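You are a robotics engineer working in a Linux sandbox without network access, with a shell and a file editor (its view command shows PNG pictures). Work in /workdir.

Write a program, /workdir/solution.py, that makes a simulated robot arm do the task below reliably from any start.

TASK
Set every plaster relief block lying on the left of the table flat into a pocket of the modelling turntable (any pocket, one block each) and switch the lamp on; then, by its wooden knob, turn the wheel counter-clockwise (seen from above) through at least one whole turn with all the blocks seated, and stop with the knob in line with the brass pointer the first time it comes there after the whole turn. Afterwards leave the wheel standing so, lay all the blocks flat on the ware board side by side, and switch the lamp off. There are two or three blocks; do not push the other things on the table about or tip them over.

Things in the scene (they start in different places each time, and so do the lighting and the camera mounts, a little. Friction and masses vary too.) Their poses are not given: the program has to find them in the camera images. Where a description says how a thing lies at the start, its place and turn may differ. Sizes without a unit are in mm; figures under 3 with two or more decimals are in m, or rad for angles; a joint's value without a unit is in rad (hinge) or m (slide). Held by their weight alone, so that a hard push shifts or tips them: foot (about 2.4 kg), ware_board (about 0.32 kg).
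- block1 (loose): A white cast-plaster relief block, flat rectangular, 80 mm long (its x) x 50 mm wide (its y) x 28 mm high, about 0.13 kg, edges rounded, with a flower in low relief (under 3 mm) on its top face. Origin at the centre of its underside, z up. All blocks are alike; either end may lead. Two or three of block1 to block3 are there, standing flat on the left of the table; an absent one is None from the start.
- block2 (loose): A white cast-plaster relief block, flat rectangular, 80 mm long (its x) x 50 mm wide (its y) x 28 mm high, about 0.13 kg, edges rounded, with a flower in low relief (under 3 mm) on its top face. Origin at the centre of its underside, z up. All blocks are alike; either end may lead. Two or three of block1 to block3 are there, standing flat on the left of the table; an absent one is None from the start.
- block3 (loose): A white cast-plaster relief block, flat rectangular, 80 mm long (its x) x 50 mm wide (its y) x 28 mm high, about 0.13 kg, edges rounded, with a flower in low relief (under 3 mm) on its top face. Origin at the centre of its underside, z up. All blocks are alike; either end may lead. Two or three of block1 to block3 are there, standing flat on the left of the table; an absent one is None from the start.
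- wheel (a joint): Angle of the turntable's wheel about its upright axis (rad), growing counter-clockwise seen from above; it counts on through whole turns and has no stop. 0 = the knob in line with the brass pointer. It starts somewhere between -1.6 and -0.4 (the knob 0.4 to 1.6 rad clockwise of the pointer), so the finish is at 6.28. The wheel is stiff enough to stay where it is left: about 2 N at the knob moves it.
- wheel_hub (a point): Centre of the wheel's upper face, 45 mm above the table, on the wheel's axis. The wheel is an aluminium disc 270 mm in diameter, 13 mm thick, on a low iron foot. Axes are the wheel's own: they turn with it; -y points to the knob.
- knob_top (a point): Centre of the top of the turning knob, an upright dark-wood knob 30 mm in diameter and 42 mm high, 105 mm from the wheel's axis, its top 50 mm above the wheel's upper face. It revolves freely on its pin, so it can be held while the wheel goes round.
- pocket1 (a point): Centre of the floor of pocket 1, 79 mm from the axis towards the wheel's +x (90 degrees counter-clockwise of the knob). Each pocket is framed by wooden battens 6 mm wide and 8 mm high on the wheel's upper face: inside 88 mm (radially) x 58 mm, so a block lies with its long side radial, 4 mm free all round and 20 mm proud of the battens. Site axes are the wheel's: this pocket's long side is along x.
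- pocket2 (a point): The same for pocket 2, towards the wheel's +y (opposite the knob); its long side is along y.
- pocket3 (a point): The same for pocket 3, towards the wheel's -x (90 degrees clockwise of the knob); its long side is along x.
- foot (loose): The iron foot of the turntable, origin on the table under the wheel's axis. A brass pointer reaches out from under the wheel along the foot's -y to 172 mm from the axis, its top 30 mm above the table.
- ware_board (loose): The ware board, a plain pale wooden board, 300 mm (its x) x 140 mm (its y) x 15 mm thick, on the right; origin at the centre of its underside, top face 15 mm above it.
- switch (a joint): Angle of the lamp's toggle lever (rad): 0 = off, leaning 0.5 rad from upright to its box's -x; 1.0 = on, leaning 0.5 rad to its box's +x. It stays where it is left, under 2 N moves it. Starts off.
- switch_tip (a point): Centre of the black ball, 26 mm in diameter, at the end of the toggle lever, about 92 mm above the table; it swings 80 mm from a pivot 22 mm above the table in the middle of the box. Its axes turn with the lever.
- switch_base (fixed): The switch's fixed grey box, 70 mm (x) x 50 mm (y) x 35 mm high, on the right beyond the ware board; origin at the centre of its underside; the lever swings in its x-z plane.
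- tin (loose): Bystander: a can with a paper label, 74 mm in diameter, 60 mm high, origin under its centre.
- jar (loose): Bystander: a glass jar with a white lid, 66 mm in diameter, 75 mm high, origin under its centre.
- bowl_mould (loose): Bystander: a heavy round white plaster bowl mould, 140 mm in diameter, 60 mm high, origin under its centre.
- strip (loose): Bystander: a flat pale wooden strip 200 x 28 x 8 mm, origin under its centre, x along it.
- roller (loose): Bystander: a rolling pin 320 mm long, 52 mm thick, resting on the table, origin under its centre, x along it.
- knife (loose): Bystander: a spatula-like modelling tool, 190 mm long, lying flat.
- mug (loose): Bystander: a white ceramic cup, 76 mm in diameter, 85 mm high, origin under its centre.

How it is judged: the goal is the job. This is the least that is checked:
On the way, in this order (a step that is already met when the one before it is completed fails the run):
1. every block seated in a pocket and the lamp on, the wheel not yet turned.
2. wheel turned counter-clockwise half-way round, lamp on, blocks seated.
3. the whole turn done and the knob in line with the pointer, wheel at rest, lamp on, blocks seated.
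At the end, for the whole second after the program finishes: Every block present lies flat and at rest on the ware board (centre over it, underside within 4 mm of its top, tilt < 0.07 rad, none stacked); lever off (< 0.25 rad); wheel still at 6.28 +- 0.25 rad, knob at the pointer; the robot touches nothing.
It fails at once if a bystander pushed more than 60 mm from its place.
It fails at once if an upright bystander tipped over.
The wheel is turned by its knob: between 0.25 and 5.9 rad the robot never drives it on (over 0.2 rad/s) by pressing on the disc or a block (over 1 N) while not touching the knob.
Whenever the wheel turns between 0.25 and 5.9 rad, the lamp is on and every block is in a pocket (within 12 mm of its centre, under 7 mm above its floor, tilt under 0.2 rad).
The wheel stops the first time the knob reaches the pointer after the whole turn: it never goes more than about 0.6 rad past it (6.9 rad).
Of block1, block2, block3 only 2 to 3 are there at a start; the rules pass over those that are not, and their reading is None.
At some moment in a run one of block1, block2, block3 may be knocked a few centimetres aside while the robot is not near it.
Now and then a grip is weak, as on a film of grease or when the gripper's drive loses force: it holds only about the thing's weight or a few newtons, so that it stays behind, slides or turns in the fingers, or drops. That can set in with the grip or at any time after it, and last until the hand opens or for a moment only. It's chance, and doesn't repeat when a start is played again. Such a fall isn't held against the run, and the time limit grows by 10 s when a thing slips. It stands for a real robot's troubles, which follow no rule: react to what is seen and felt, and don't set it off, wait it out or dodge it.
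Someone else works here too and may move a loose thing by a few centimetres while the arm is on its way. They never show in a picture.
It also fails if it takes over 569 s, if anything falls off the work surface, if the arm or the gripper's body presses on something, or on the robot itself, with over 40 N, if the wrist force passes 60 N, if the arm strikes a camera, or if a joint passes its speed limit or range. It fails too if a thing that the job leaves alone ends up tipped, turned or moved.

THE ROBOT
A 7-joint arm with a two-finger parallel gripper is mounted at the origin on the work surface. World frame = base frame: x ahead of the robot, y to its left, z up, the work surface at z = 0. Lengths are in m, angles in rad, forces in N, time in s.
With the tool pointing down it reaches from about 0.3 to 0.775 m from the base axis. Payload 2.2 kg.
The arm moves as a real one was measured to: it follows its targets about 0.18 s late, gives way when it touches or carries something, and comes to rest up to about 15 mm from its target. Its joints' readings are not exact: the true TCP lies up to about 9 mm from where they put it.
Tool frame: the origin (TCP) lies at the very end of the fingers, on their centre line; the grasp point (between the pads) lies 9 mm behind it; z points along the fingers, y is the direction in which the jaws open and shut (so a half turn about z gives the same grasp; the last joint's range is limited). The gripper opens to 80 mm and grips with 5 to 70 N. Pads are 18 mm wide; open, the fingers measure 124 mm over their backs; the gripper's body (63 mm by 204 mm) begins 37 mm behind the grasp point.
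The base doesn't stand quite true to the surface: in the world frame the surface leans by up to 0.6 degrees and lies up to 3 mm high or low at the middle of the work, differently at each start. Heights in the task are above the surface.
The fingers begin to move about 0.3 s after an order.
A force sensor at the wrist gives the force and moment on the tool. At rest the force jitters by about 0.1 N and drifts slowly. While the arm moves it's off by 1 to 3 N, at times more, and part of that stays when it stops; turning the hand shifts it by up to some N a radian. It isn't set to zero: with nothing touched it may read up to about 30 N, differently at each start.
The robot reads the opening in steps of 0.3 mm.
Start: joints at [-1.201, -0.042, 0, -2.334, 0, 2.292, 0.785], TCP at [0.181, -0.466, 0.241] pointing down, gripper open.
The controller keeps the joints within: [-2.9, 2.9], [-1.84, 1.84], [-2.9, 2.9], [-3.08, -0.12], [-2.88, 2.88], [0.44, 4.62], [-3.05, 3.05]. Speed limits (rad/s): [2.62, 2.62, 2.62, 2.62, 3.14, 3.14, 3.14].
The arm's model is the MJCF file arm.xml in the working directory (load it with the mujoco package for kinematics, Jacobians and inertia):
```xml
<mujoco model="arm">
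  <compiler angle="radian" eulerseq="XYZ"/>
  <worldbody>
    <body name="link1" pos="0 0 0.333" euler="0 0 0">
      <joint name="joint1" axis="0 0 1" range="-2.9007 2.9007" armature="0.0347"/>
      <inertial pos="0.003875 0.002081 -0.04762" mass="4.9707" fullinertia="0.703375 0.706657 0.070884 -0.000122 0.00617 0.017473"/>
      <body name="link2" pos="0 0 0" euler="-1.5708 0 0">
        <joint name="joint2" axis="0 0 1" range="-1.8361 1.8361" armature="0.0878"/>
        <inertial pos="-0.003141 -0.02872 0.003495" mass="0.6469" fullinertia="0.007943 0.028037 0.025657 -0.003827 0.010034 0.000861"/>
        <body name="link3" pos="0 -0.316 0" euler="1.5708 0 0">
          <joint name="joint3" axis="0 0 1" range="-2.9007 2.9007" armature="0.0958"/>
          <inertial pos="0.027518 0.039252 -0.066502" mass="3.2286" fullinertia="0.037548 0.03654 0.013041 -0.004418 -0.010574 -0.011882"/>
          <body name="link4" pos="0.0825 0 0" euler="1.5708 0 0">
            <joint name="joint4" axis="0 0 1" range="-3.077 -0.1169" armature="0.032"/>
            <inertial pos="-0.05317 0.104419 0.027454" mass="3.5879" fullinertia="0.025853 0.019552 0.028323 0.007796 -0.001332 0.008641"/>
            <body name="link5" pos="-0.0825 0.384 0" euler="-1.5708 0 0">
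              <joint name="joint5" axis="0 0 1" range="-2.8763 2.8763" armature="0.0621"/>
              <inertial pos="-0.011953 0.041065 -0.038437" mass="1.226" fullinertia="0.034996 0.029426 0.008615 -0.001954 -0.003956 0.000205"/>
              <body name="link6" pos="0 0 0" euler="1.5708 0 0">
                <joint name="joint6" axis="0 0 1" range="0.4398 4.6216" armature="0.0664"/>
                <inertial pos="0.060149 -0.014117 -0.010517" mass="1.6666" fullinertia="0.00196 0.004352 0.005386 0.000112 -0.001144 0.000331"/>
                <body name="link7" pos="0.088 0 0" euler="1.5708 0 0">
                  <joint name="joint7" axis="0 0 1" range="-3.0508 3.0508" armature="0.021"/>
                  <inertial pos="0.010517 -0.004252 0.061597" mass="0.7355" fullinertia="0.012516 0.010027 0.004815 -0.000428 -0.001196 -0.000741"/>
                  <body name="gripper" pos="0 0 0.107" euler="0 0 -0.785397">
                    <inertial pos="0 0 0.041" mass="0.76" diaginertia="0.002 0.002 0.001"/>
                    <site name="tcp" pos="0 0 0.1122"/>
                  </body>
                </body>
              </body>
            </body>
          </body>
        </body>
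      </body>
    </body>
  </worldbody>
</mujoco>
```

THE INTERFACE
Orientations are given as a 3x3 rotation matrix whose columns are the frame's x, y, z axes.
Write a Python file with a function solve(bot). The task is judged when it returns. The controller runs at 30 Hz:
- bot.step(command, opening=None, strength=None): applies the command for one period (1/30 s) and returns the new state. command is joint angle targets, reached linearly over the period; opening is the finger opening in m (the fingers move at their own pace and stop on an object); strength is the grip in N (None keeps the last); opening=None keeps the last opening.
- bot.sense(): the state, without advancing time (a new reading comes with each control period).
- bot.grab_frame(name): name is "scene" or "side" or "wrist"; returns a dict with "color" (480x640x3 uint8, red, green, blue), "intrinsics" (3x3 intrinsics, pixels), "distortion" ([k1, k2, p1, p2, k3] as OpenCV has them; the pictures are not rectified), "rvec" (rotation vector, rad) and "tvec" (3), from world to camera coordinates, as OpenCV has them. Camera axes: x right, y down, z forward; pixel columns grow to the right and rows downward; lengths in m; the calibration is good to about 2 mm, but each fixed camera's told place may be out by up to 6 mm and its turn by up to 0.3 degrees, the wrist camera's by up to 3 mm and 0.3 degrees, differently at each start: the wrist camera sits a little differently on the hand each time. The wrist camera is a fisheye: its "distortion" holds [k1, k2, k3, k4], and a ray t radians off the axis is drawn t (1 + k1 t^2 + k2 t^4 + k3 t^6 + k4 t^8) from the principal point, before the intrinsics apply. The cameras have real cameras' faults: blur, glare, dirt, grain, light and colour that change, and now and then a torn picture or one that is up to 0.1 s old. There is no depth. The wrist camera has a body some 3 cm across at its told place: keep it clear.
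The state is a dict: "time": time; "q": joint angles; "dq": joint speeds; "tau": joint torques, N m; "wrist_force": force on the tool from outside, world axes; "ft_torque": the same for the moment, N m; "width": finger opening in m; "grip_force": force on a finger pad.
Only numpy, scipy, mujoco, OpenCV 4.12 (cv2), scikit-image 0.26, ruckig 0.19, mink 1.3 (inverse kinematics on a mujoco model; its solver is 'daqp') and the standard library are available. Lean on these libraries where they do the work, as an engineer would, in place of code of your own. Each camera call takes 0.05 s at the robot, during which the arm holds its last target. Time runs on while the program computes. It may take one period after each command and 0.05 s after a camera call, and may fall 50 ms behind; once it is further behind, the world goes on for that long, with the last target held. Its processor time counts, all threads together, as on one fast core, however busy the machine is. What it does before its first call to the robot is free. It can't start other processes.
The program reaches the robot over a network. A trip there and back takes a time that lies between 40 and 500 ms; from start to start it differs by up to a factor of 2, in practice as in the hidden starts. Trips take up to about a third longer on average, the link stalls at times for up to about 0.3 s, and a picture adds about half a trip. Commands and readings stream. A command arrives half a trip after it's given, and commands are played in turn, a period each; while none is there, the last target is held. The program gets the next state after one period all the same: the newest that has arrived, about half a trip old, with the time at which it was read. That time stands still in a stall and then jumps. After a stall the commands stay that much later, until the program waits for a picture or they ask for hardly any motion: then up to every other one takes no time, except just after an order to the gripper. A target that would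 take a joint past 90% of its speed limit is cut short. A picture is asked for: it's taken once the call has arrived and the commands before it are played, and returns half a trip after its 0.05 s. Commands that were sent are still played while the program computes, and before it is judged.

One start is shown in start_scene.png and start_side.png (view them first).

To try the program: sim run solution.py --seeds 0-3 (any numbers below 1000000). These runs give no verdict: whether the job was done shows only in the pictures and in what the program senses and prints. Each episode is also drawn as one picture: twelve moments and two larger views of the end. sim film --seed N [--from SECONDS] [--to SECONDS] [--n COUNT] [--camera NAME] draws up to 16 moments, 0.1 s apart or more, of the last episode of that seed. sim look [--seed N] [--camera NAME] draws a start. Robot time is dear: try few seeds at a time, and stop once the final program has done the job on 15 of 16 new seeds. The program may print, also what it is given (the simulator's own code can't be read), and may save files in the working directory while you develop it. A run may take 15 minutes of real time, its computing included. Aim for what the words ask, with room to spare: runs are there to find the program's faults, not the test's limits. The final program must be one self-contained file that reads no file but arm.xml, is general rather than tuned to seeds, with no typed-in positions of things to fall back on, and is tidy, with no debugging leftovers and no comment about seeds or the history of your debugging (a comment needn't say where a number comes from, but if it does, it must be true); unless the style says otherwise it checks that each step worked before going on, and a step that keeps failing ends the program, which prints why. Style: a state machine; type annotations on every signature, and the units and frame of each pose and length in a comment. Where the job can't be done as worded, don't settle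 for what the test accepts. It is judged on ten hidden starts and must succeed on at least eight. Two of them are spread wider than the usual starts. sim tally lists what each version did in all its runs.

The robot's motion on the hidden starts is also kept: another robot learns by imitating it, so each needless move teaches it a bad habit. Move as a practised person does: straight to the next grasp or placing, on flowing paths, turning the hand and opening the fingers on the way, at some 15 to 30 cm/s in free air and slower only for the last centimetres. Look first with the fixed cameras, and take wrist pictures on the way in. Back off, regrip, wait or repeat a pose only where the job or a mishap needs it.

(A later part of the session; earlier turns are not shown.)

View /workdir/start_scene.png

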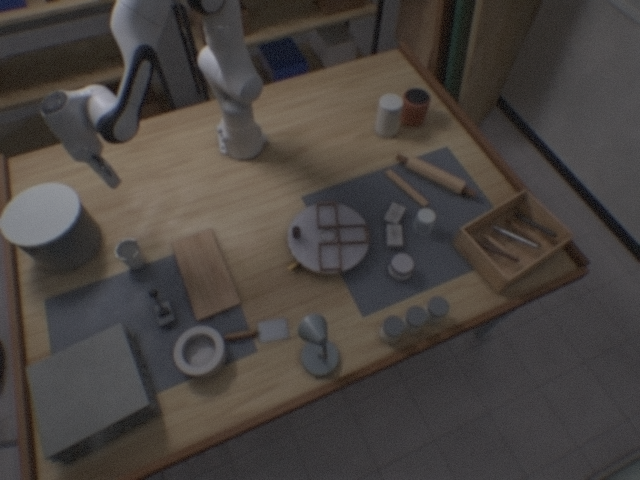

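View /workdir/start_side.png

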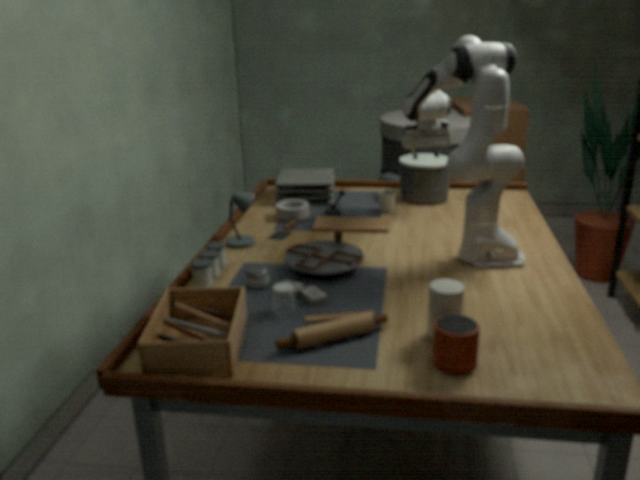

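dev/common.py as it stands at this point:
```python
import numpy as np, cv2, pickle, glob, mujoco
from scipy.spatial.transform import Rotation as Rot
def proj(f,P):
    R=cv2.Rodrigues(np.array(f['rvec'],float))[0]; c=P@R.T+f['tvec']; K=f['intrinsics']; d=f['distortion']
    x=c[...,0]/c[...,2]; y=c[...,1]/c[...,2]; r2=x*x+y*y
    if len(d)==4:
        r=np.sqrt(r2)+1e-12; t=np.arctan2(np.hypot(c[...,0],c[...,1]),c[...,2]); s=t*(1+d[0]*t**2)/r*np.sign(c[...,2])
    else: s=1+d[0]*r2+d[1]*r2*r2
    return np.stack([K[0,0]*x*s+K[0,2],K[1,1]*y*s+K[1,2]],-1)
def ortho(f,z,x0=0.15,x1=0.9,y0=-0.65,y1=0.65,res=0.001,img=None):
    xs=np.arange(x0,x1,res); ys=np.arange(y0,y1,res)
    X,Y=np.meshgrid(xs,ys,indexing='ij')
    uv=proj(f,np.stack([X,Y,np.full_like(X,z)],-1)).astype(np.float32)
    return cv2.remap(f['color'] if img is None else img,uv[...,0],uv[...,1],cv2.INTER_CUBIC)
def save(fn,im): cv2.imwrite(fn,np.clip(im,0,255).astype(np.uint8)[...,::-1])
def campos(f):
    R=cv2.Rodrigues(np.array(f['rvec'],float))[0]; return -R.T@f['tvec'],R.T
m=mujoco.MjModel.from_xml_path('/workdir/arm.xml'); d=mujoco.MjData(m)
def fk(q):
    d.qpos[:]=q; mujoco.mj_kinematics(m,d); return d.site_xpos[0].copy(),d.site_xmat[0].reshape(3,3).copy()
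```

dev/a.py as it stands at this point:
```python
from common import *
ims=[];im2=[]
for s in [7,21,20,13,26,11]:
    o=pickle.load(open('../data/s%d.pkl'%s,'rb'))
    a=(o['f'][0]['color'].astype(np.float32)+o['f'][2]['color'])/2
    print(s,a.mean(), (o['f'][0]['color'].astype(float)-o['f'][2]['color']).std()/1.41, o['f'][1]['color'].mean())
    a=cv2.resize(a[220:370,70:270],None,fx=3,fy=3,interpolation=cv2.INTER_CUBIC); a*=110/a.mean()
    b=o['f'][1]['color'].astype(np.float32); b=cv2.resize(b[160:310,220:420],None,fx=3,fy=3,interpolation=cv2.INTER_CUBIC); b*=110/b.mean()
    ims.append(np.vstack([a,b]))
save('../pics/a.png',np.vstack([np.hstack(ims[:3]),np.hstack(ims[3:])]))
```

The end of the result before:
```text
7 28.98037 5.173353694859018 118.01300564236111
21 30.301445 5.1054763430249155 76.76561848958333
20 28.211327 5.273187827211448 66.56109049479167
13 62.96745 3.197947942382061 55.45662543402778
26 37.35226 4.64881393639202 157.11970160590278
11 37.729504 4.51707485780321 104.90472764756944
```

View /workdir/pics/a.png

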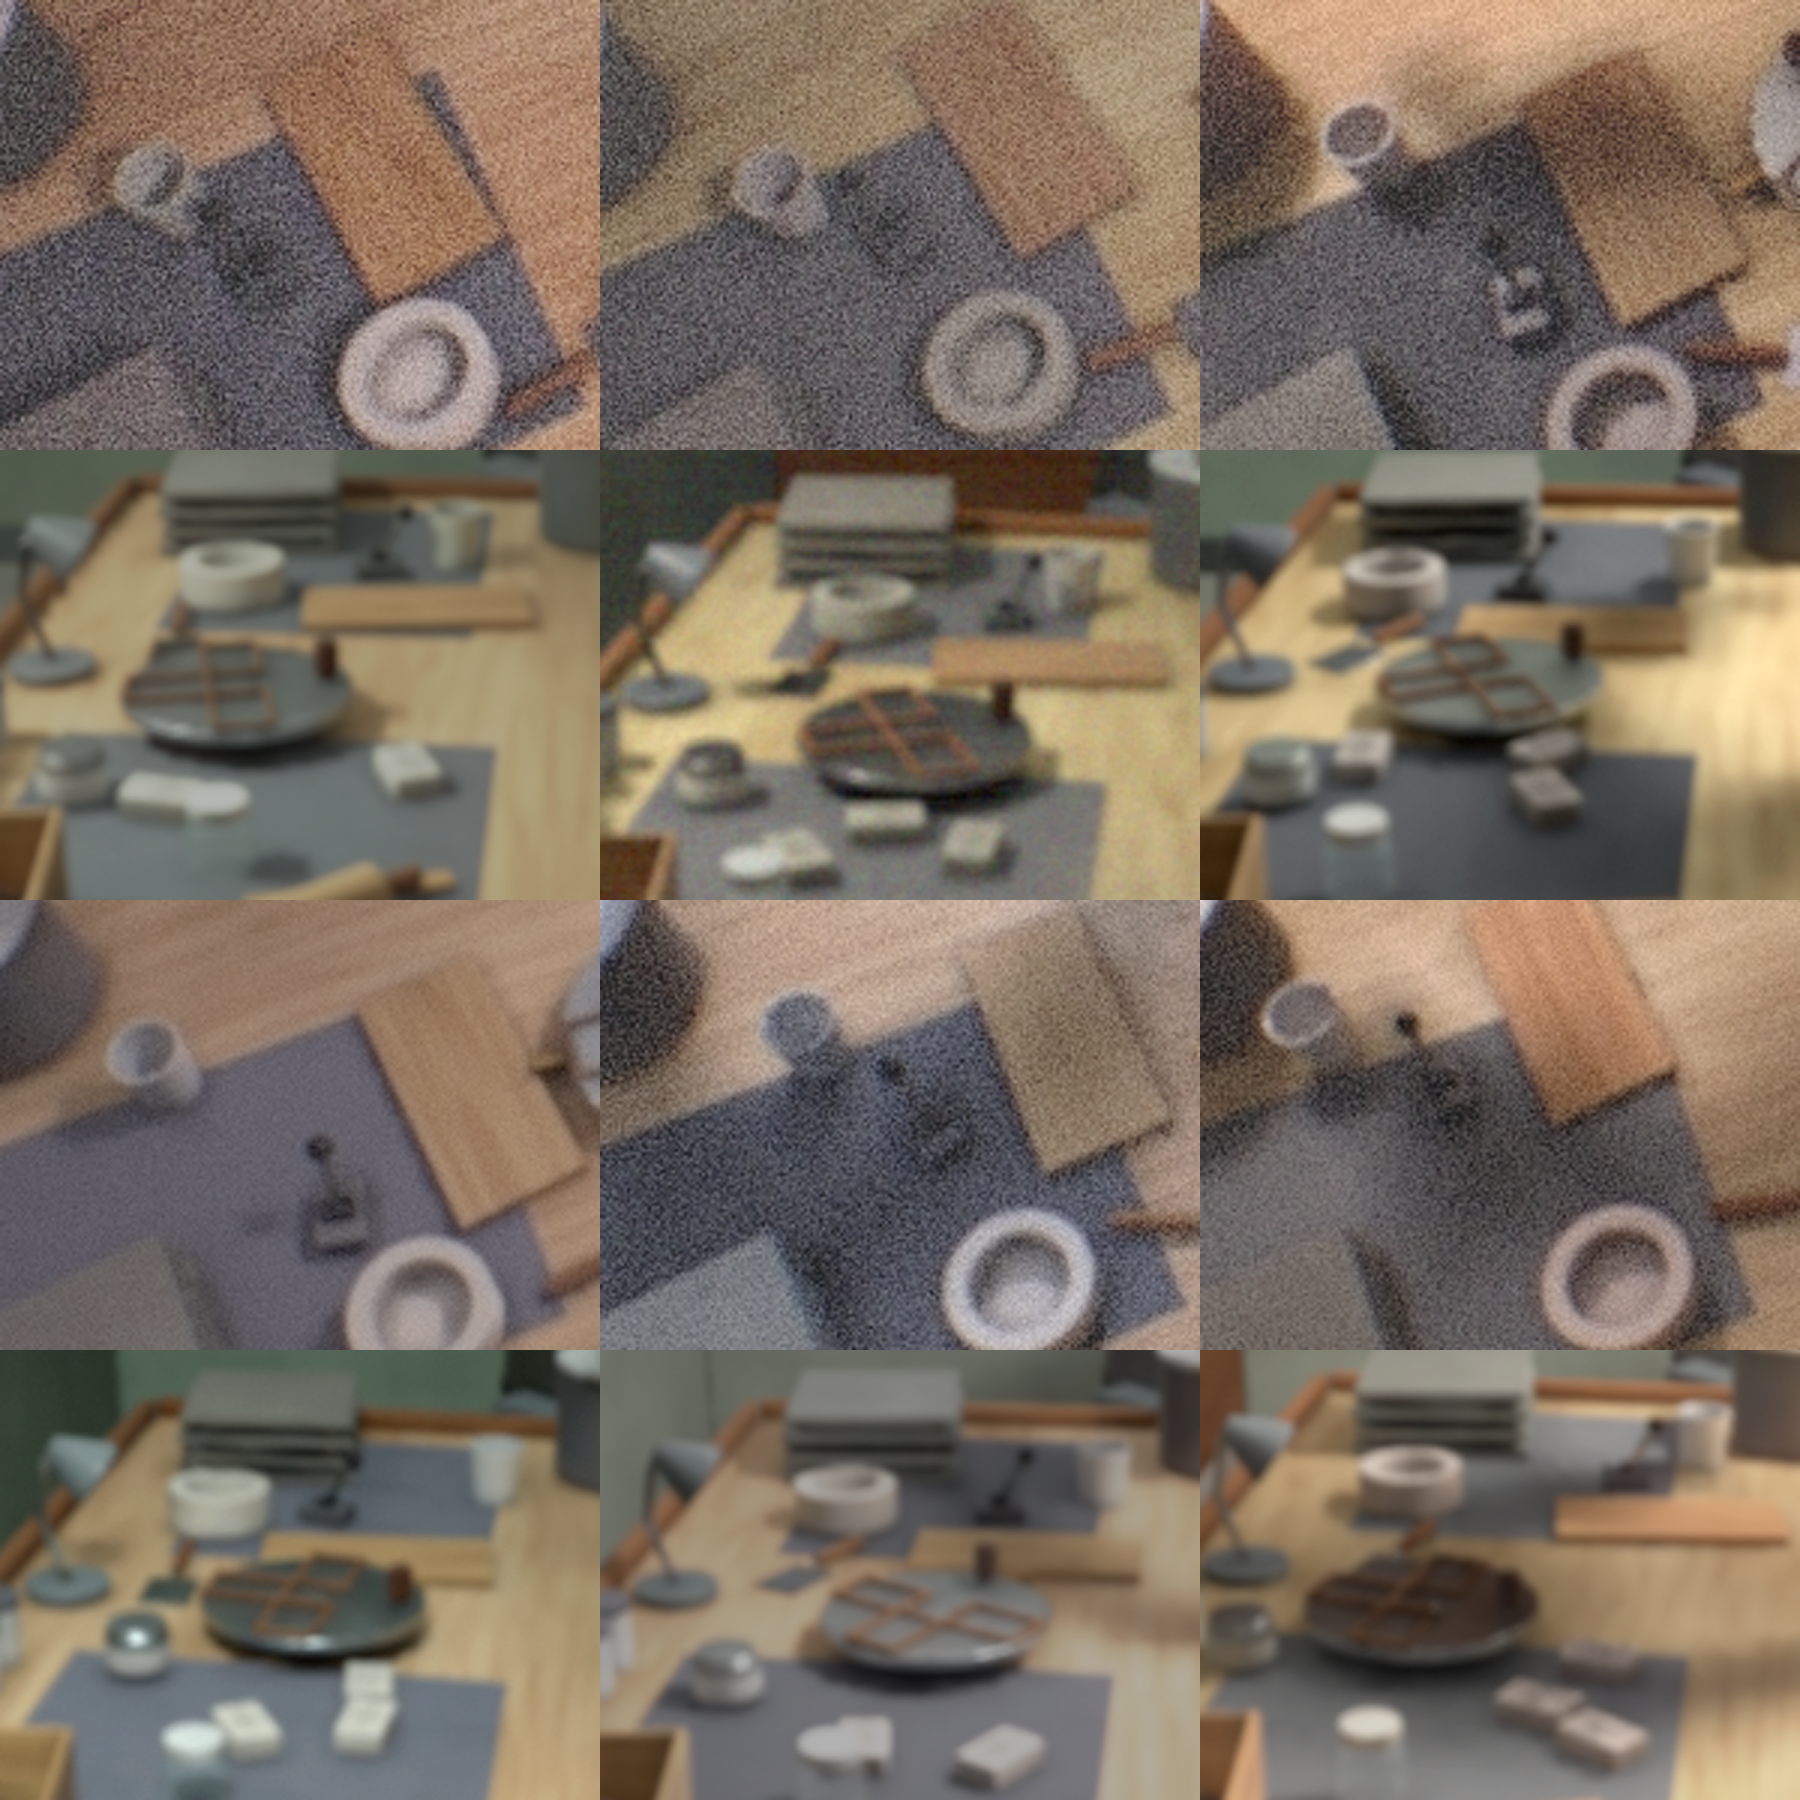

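```bash
cd /workdir/dev; cat > coarse.py <<'E'
from common import *
import time
def rot(a): c,s=np.cos(a),np.sin(a); return np.array([[c,-s],[s,c]])
def logim(img,sig):
    return np.log(cv2.GaussianBlur(img.astype(np.float32),(0,0),sig)+4)
class Plan:
    def __init__(s,f,img,z,c,half,res):
        s.res=res; n=np.round(np.array(half)/res).astype(int); s.o=np.array(c)-n*res
        X,Y=np.meshgrid(s.o[0]+res*np.arange(2*n[0]+1),s.o[1]+res*np.arange(2*n[1]+1),indexing='ij')
        s.xy=np.stack([X,Y],-1)
        uv=proj(f,np.stack([X,Y,np.full_like(X,z)],-1)).astype(np.float32)
        s.im=cv2.remap(img,uv[...,0],uv[...,1],cv2.INTER_LINEAR,borderMode=cv2.BORDER_REPLICATE)
def kernel(pts,res,half):
    n=int(half/res)+2; k=np.zeros((2*n+1,2*n+1),np.float32)
    ij=np.round(pts/res).astype(int)+n
    np.add.at(k,(ij[:,0],ij[:,1]),1.0/len(pts)); return k
def rectpts(L,W,step):
    xs=np.linspace(-L/2,L/2,int(L/step)); ys=np.linspace(-W/2,W/2,int(W/step))
    return np.vstack([np.c_[xs,xs*0+W/2],np.c_[xs,xs*0-W/2],np.c_[ys*0+L/2,ys],np.c_[ys*0-L/2,ys]])
def battens():
    r=rectpts(0.094,0.064,0.002)+[0.079,0]
    return np.vstack([r@rot(k*np.pi/2).T for k in range(3)])
def find_wheel(f,img):
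    p=Plan(f,img,0.051,(0.53,0),(0.33,0.4),0.004)
    g=p.im[...,2]
    ridge=np.tanh((cv2.GaussianBlur(g,(0,0),2.0)-g)/0.06)
    best=(-1,)
    B=battens()
    for a in np.arange(0,2*np.pi,0.06):
        sc=cv2.filter2D(ridge,-1,kernel(B@rot(a).T,p.res,0.135),borderType=cv2.BORDER_CONSTANT)
        i=np.unravel_index(sc.argmax(),sc.shape)
        if sc[i]>best[0]: best=(sc[i],p.xy[i],a)
    return best
def rect_map(p,g,L,W,angles,soft,gap):
    """per-pixel best score of a rectangle brighter than its surroundings"""
    h,w=g.shape; best=np.full((h,w),-9,np.float32); arg=np.zeros((h,w),np.float32)
    n=int(np.hypot(h,w))+1; l=int(round(L/2/p.res)); wd=int(round(W/2/p.res))
    for a in angles:
        M=cv2.getRotationMatrix2D(((w-1)/2,(h-1)/2),-np.degrees(a),1); M[:,2]+=[(n-w)/2,(n-h)/2]
        r=cv2.warpAffine(g,M,(n,n),borderMode=cv2.BORDER_REPLICATE)
        dx=np.tanh(cv2.blur(np.roll(r,gap,0)-np.roll(r,-gap,0),(5,1))/soft); dy=np.tanh(cv2.blur(np.roll(r,gap,1)-np.roll(r,-gap,1),(1,5))/soft)
        dx=cv2.blur(dx,(2*wd-3,1)); dy=cv2.blur(dy,(1,2*l-3))
        S=np.stack([np.roll(dx,-l,0),-np.roll(dx,l,0),np.roll(dy,-wd,1),-np.roll(dy,wd,1)])
        sc=0.5*(S.mean(0)+S.min(0))
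        sc=cv2.warpAffine(sc,M,(w,h),flags=cv2.INTER_LINEAR|cv2.WARP_INVERSE_MAP)
        m=sc>best; best[m]=sc[m]; arg[m]=a
    return best,arg
def ring_map(p,g,D,soft,gap):
    gx=(np.roll(g,gap,0)-np.roll(g,-gap,0)); gy=(np.roll(g,gap,1)-np.roll(g,-gap,1))
    mag=np.hypot(gx,gy)+1e-6; s=np.tanh(mag/soft)/mag; gx*=s; gy*=s
    n=int(D/2/p.res)+2; kx=np.zeros((2*n+1,2*n+1),np.float32); ky=kx.copy()
    t=np.linspace(0,2*np.pi,120,endpoint=False); i=np.round(np.cos(t)*D/2/p.res).astype(int)+n; j=np.round(np.sin(t)*D/2/p.res).astype(int)+n
    np.add.at(kx,(i,j),np.cos(t)/120); np.add.at(ky,(i,j),np.sin(t)/120)
    return cv2.filter2D(gx,-1,kx)+cv2.filter2D(gy,-1,ky)
def peaks(p,sc,n,rad):
    sc=sc.copy(); out=[]
    for _ in range(n):
        i=np.unravel_index(sc.argmax(),sc.shape); out.append((float(sc[i]),i)); sc[np.linalg.norm(p.xy-p.xy[i],axis=-1)<rad]=-9
    return out
def draw(im,f0,pts,z,col):
    pass
if __name__=='__main__':
  ims=[]
  for s in range(28):
    o=pickle.load(open('../data/s%d.pkl'%s,'rb')); f=o['f'][0]; side=o['f'][1]
    raw=(f['color'].astype(np.float32)+o['f'][2]['color'])/2
    img=logim(raw,0.8); t0=time.time()
    w=find_wheel(f,img); t1=time.time()
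    p=Plan(f,img,0.028,(0.52,0.28),(0.3,0.3),0.0025)
    g=p.im@np.array([0.0,0.3,0.7],np.float32)
    sc,arg=rect_map(p,g,0.08,0.05,np.arange(0,np.pi,np.pi/24),0.2,2)
    sc[np.linalg.norm(p.xy-w[1],axis=-1)<0.14]=-1
    pk=peaks(p,sc,5,0.045); t2=time.time()
    cyl=[]
    for D,H in((0.074,0.06),(0.066,0.075)):
        q=Plan(f,img,H,(0.55,0.3),(0.3,0.3),0.0025); g2=q.im.mean(-1)
        r=ring_map(q,g2,D,0.2,2); cyl.append([(v,q.xy[i],D,H) for v,i in peaks(q,r,3,0.045)])
    q=Plan(f,img,0.015,(0.42,-0.28),(0.3,0.25),0.0025)
    g3=q.im@np.array([1.0,0.0,-0.6],np.float32)
    sb,ab=rect_map(q,g3,0.3,0.14,np.arange(-0.6,0.6,0.03),0.06,2)
    (vb,ib),(vb2,_)=peaks(q,sb,2,0.03); t3=time.time()
    # switch
    simg=logim(side['color'],1.0).mean(-1); gi=logim(raw,1.5).mean(-1)
    def dark(fr,im,z,s0,s1):
        return im
    bs=cv2.GaussianBlur(gi,(0,0),5)-gi; ss=cv2.GaussianBlur(simg,(0,0),4)-simg
    bs2=cv2.GaussianBlur(gi,(0,0),16)-cv2.GaussianBlur(gi,(0,0),4); ss2=cv2.GaussianBlur(simg,(0,0),12)-cv2.GaussianBlur(simg,(0,0),3)
    c=q.xy[ib]+[0.05,-0.17]; 
    A=[np.tanh(Plan(fr,im,z,c+[dx,0],(0.2,0.12),0.003).im/0.2) for fr,im,z,dx in((f,bs,0.092,-0.038),(side,ss,0.092,-0.038),(f,bs2,0.025,0),(side,ss2,0.02,0))]
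    pp=Plan(f,bs,0,c,(0.2,0.12),0.003)
    A[0]=cv2.dilate(A[0],np.ones((3,7)));A[1]=cv2.dilate(A[1],np.ones((3,7)))
    A=np.stack(A); sw=A.mean(0)+A.min(0); ps=peaks(pp,sw,2,0.05)
    print(s,'wheel %.2f'%w[0],w[1].round(3),'%.2f'%((w[2]+np.pi)%(2*np.pi)-np.pi),'blk',[round(v,2) for v,_ in pk],'cyl',[[round(c[0],2) for c in cc] for cc in cyl],'board %.2f %.2f'%(vb,vb2),q.xy[ib].round(3),'%.2f'%ab[ib],'sw %.2f %.2f'%(ps[0][0],ps[1][0]),pp.xy[ps[0][1]].round(3))
    vis=np.ascontiguousarray(np.clip(raw*90/raw.mean(),0,255).astype(np.uint8))
    def dr(pts,z,col):
        for u in proj(f,np.c_[pts,np.full(len(pts),z)]): cv2.circle(vis,tuple(np.round(u).astype(int)),0,col)
    dr(battens()[::3]@rot(w[2]).T+w[1],0.051,(0,255,0))
    for v,i in pk:
        if v>0.35: dr(rectpts(.08,.05,.006)@rot(arg[i]).T+p.xy[i],0.028,(255,0,0))
    t=np.linspace(0,6.28,30)
    for cc,col in zip(cyl,[(0,255,255),(255,0,255)]):
        for v,xy,D,H in cc[:2]: dr(np.c_[np.cos(t),np.sin(t)]*D/2+xy,H,col)
    dr(rectpts(.3,.14,.01)@rot(ab[ib]).T+q.xy[ib],0.015,(0,0,255))
    dr(rectpts(.07,.05,.006)+pp.xy[ps[0][1]],0.035,(255,255,0))
    v=vis[130:370,70:500].copy(); cv2.putText(v,str(s),(5,20),0,0.7,(255,0,0),2); ims.append(v)
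  print(t1-t0,t2-t1,t3-t2)
  save('../pics/a.png',np.vstack([np.hstack(ims[i:i+4]) for i in range(0,28,4)]))
E
python coarse.py
```

View /workdir/pics/a.png

```text
0 wheel 0.85 [0.546 0.072] -0.94 blk [0.88, 0.88, 0.85, 0.63, 0.61] cyl [[1.0, 0.87, 0.72], [1.0, 0.98, 0.68]] board 0.48 0.33 [ 0.435 -0.205] 0.00 sw 1.60 0.96 [ 0.524 -0.36 ]
1 wheel 0.87 [0.622 0.004] -0.46 blk [0.84, 0.77, 0.75, 0.75, 0.58] cyl [[0.98, 0.78, 0.75], [0.99, 0.89, 0.73]] board 0.54 0.34 [ 0.402 -0.365] 0.06 sw 1.53 1.02 [ 0.51  -0.526]
2 wheel 0.82 [ 0.542 -0.092] -1.84 blk [0.91, 0.88, 0.86, 0.58, 0.57] cyl [[0.89, 0.75, 0.7], [0.93, 0.93, 0.7]] board 0.49 0.30 [ 0.378 -0.328] 0.00 sw 1.73 1.15 [ 0.442 -0.468]
3 wheel 0.86 [0.622 0.06 ] -1.42 blk [0.87, 0.83, 0.78, 0.7, 0.44] cyl [[0.75, 0.66, 0.63], [0.9, 0.68, 0.63]] board 0.62 0.30 [ 0.452 -0.292] 0.06 sw 1.63 0.88 [ 0.491 -0.456]
4 wheel 0.88 [0.622 0.012] -1.30 blk [0.88, 0.84, 0.83, 0.63, 0.52] cyl [[0.78, 0.76, 0.69], [0.92, 0.88, 0.66]] board 0.37 0.26 [ 0.485 -0.26 ] 0.09 sw 1.74 1.53 [ 0.577 -0.412]
5 wheel 0.87 [0.606 0.128] -1.66 blk [0.89, 0.85, 0.79, 0.76, 0.5] cyl [[1.0, 0.73, 0.71], [1.0, 0.93, 0.67]] board 0.41 0.32 [ 0.368 -0.39 ] -0.09 sw 1.63 0.81 [ 0.465 -0.53 ]
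6 wheel 0.89 [ 0.558 -0.076] -0.28 blk [0.72, 0.69, 0.56, 0.36, 0.28] cyl [[0.84, 0.61, 0.6], [0.9, 0.87, 0.59]] board 0.50 0.29 [ 0.368 -0.295] -0.09 sw 1.75 0.90 [ 0.432 -0.462]
7 wheel 0.88 [0.61  0.072] -1.30 blk [0.87, 0.87, 0.61, 0.54, 0.38] cyl [[0.77, 0.73, 0.7], [0.91, 0.87, 0.7]] board 0.59 0.36 [ 0.442 -0.31 ] 0.09 sw 1.51 0.96 [ 0.507 -0.462]
8 wheel 0.79 [0.598 0.108] -1.78 blk [0.91, 0.86, 0.81, 0.56, 0.45] cyl [[0.88, 0.69, 0.69], [0.92, 0.85, 0.71]] board 0.54 0.32 [ 0.362 -0.275] 0.03 sw 1.31 1.03 [ 0.46  -0.397]
9 wheel 0.87 [0.61  0.016] -0.52 blk [0.88, 0.85, 0.85, 0.56, 0.47] cyl [[1.0, 0.73, 0.72], [1.0, 0.93, 0.68]] board 0.43 0.37 [ 0.438 -0.27 ] -0.12 sw 1.19 0.95 [ 0.499 -0.407]
10 wheel 0.89 [ 0.598 -0.048] -1.24 blk [0.83, 0.83, 0.81, 0.8, 0.51] cyl [[0.99, 0.74, 0.7], [0.99, 0.94, 0.65]] board 0.79 0.39 [ 0.385 -0.318] -0.03 sw 1.22 0.97 [ 0.498 -0.46 ]
11 wheel 0.87 [0.614 0.1  ] -1.78 blk [0.88, 0.86, 0.79, 0.6, 0.51] cyl [[0.83, 0.67, 0.65], [0.91, 0.88, 0.62]] board 0.63 0.31 [ 0.358 -0.305] 0.09 sw 1.85 1.00 [ 0.428 -0.454]
12 wheel 0.88 [ 0.51  -0.012] -0.70 blk [0.82, 0.8, 0.6, 0.51, 0.34] cyl [[0.77, 0.77, 0.75], [0.89, 0.85, 0.71]] board 0.31 0.29 [ 0.545 -0.205] 0.48 sw 1.80 1.21 [ 0.448 -0.396]
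13 wheel 0.87 [0.55  0.004] -1.66 blk [0.86, 0.85, 0.85, 0.73, 0.57] cyl [[0.97, 0.65, 0.64], [0.98, 0.87, 0.68]] board 0.54 0.29 [ 0.508 -0.233] 0.09 sw 1.75 0.98 [ 0.591 -0.394]
14 wheel 0.62 [ 0.534 -0.012] -1.18 blk [0.88, 0.83, 0.7, 0.67, 0.38] cyl [[0.83, 0.76, 0.66], [0.92, 0.69, 0.67]] board 0.57 0.26 [ 0.468 -0.342] 0.03 sw 1.68 1.63 [ 0.509 -0.489]
15 wheel 0.85 [0.598 0.008] -1.30 blk [0.84, 0.78, 0.69, 0.66, 0.42] cyl [[0.81, 0.79, 0.77], [0.91, 0.85, 0.72]] board 0.40 0.29 [ 0.43  -0.265] 0.00 sw 1.58 1.28 [ 0.531 -0.405]
16 wheel 0.82 [ 0.61  -0.088] -0.94 blk [0.78, 0.66, 0.65, 0.64, 0.44] cyl [[0.76, 0.67, 0.63], [0.89, 0.79, 0.58]] board 0.65 0.40 [ 0.395 -0.292] -0.09 sw 1.50 1.43 [ 0.643 -0.528]
17 wheel 0.92 [ 0.578 -0.028] -1.42 blk [0.88, 0.87, 0.79, 0.79, 0.59] cyl [[1.0, 0.79, 0.74], [1.0, 0.96, 0.67]] board 0.58 0.30 [ 0.442 -0.312] 0.06 sw 1.76 0.83 [ 0.48  -0.477]
18 wheel 0.80 [0.53  0.144] -0.76 blk [0.88, 0.87, 0.86, 0.51, 0.42] cyl [[0.71, 0.7, 0.7], [0.88, 0.84, 0.68]] board 0.28 0.25 [ 0.688 -0.038] -0.39 sw 1.24 0.62 [ 0.65 -0.24]
19 wheel 0.85 [0.646 0.048] -0.70 blk [0.69, 0.63, 0.48, 0.35, 0.27] cyl [[0.8, 0.78, 0.63], [0.9, 0.87, 0.6]] board 0.47 0.46 [ 0.198 -0.44 ] 0.12 sw 1.11 0.93 [ 0.151 -0.577]
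20 wheel 0.81 [0.566 0.008] -1.12 blk [0.94, 0.85, 0.82, 0.65, 0.63] cyl [[0.83, 0.82, 0.68], [0.92, 0.91, 0.7]] board 0.25 0.23 [ 0.22  -0.525] 0.18 sw 0.98 0.87 [ 0.117 -0.599]
21 wheel 0.76 [0.53  0.108] -1.12 blk [0.76, 0.71, 0.67, 0.6, 0.47] cyl [[0.77, 0.71, 0.59], [0.88, 0.87, 0.57]] board 0.33 0.32 [ 0.408 -0.245] 0.09 sw 1.48 0.93 [ 0.466 -0.409]
22 wheel 0.88 [ 0.638 -0.08 ] -0.94 blk [0.84, 0.83, 0.77, 0.59, 0.37] cyl [[0.84, 0.71, 0.67], [0.91, 0.84, 0.62]] board 0.52 0.30 [ 0.438 -0.345] -0.12 sw 1.65 1.08 [ 0.499 -0.503]
23 wheel 0.87 [ 0.578 -0.088] -1.12 blk [0.83, 0.79, 0.74, 0.67, 0.59] cyl [[0.85, 0.84, 0.7], [0.93, 0.92, 0.61]] board 0.48 0.29 [ 0.41  -0.332] 0.06 sw 1.81 1.65 [ 0.649 -0.539]
24 wheel 0.91 [ 0.57 -0.04] -0.34 blk [0.78, 0.77, 0.65, 0.6, 0.5] cyl [[0.99, 0.65, 0.58], [0.99, 0.9, 0.57]] board 0.49 0.33 [ 0.445 -0.3  ] -0.03 sw 1.75 0.77 [ 0.498 -0.464]
25 wheel 0.77 [0.63  0.028] -1.72 blk [0.72, 0.71, 0.58, 0.46, 0.37] cyl [[0.7, 0.62, 0.61], [0.85, 0.83, 0.66]] board 0.69 0.31 [ 0.362 -0.268] -0.09 sw 1.67 1.24 [ 0.422 -0.414]
26 wheel 0.84 [0.526 0.064] -0.46 blk [0.92, 0.86, 0.62, 0.51, 0.39] cyl [[0.89, 0.77, 0.73], [0.95, 0.92, 0.71]] board 0.31 0.29 [ 0.46  -0.233] -0.03 sw 1.62 1.25 [ 0.501 -0.382]
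27 wheel 0.67 [0.586 0.012] -1.18 blk [0.78, 0.77, 0.63, 0.54, 0.38] cyl [[0.86, 0.8, 0.75], [0.94, 0.9, 0.67]] board 0.52 0.31 [ 0.488 -0.202] -0.03 sw 1.41 1.16 [ 0.534 -0.346]
0.26793956756591797 0.10059046745300293 0.17021775245666504
```

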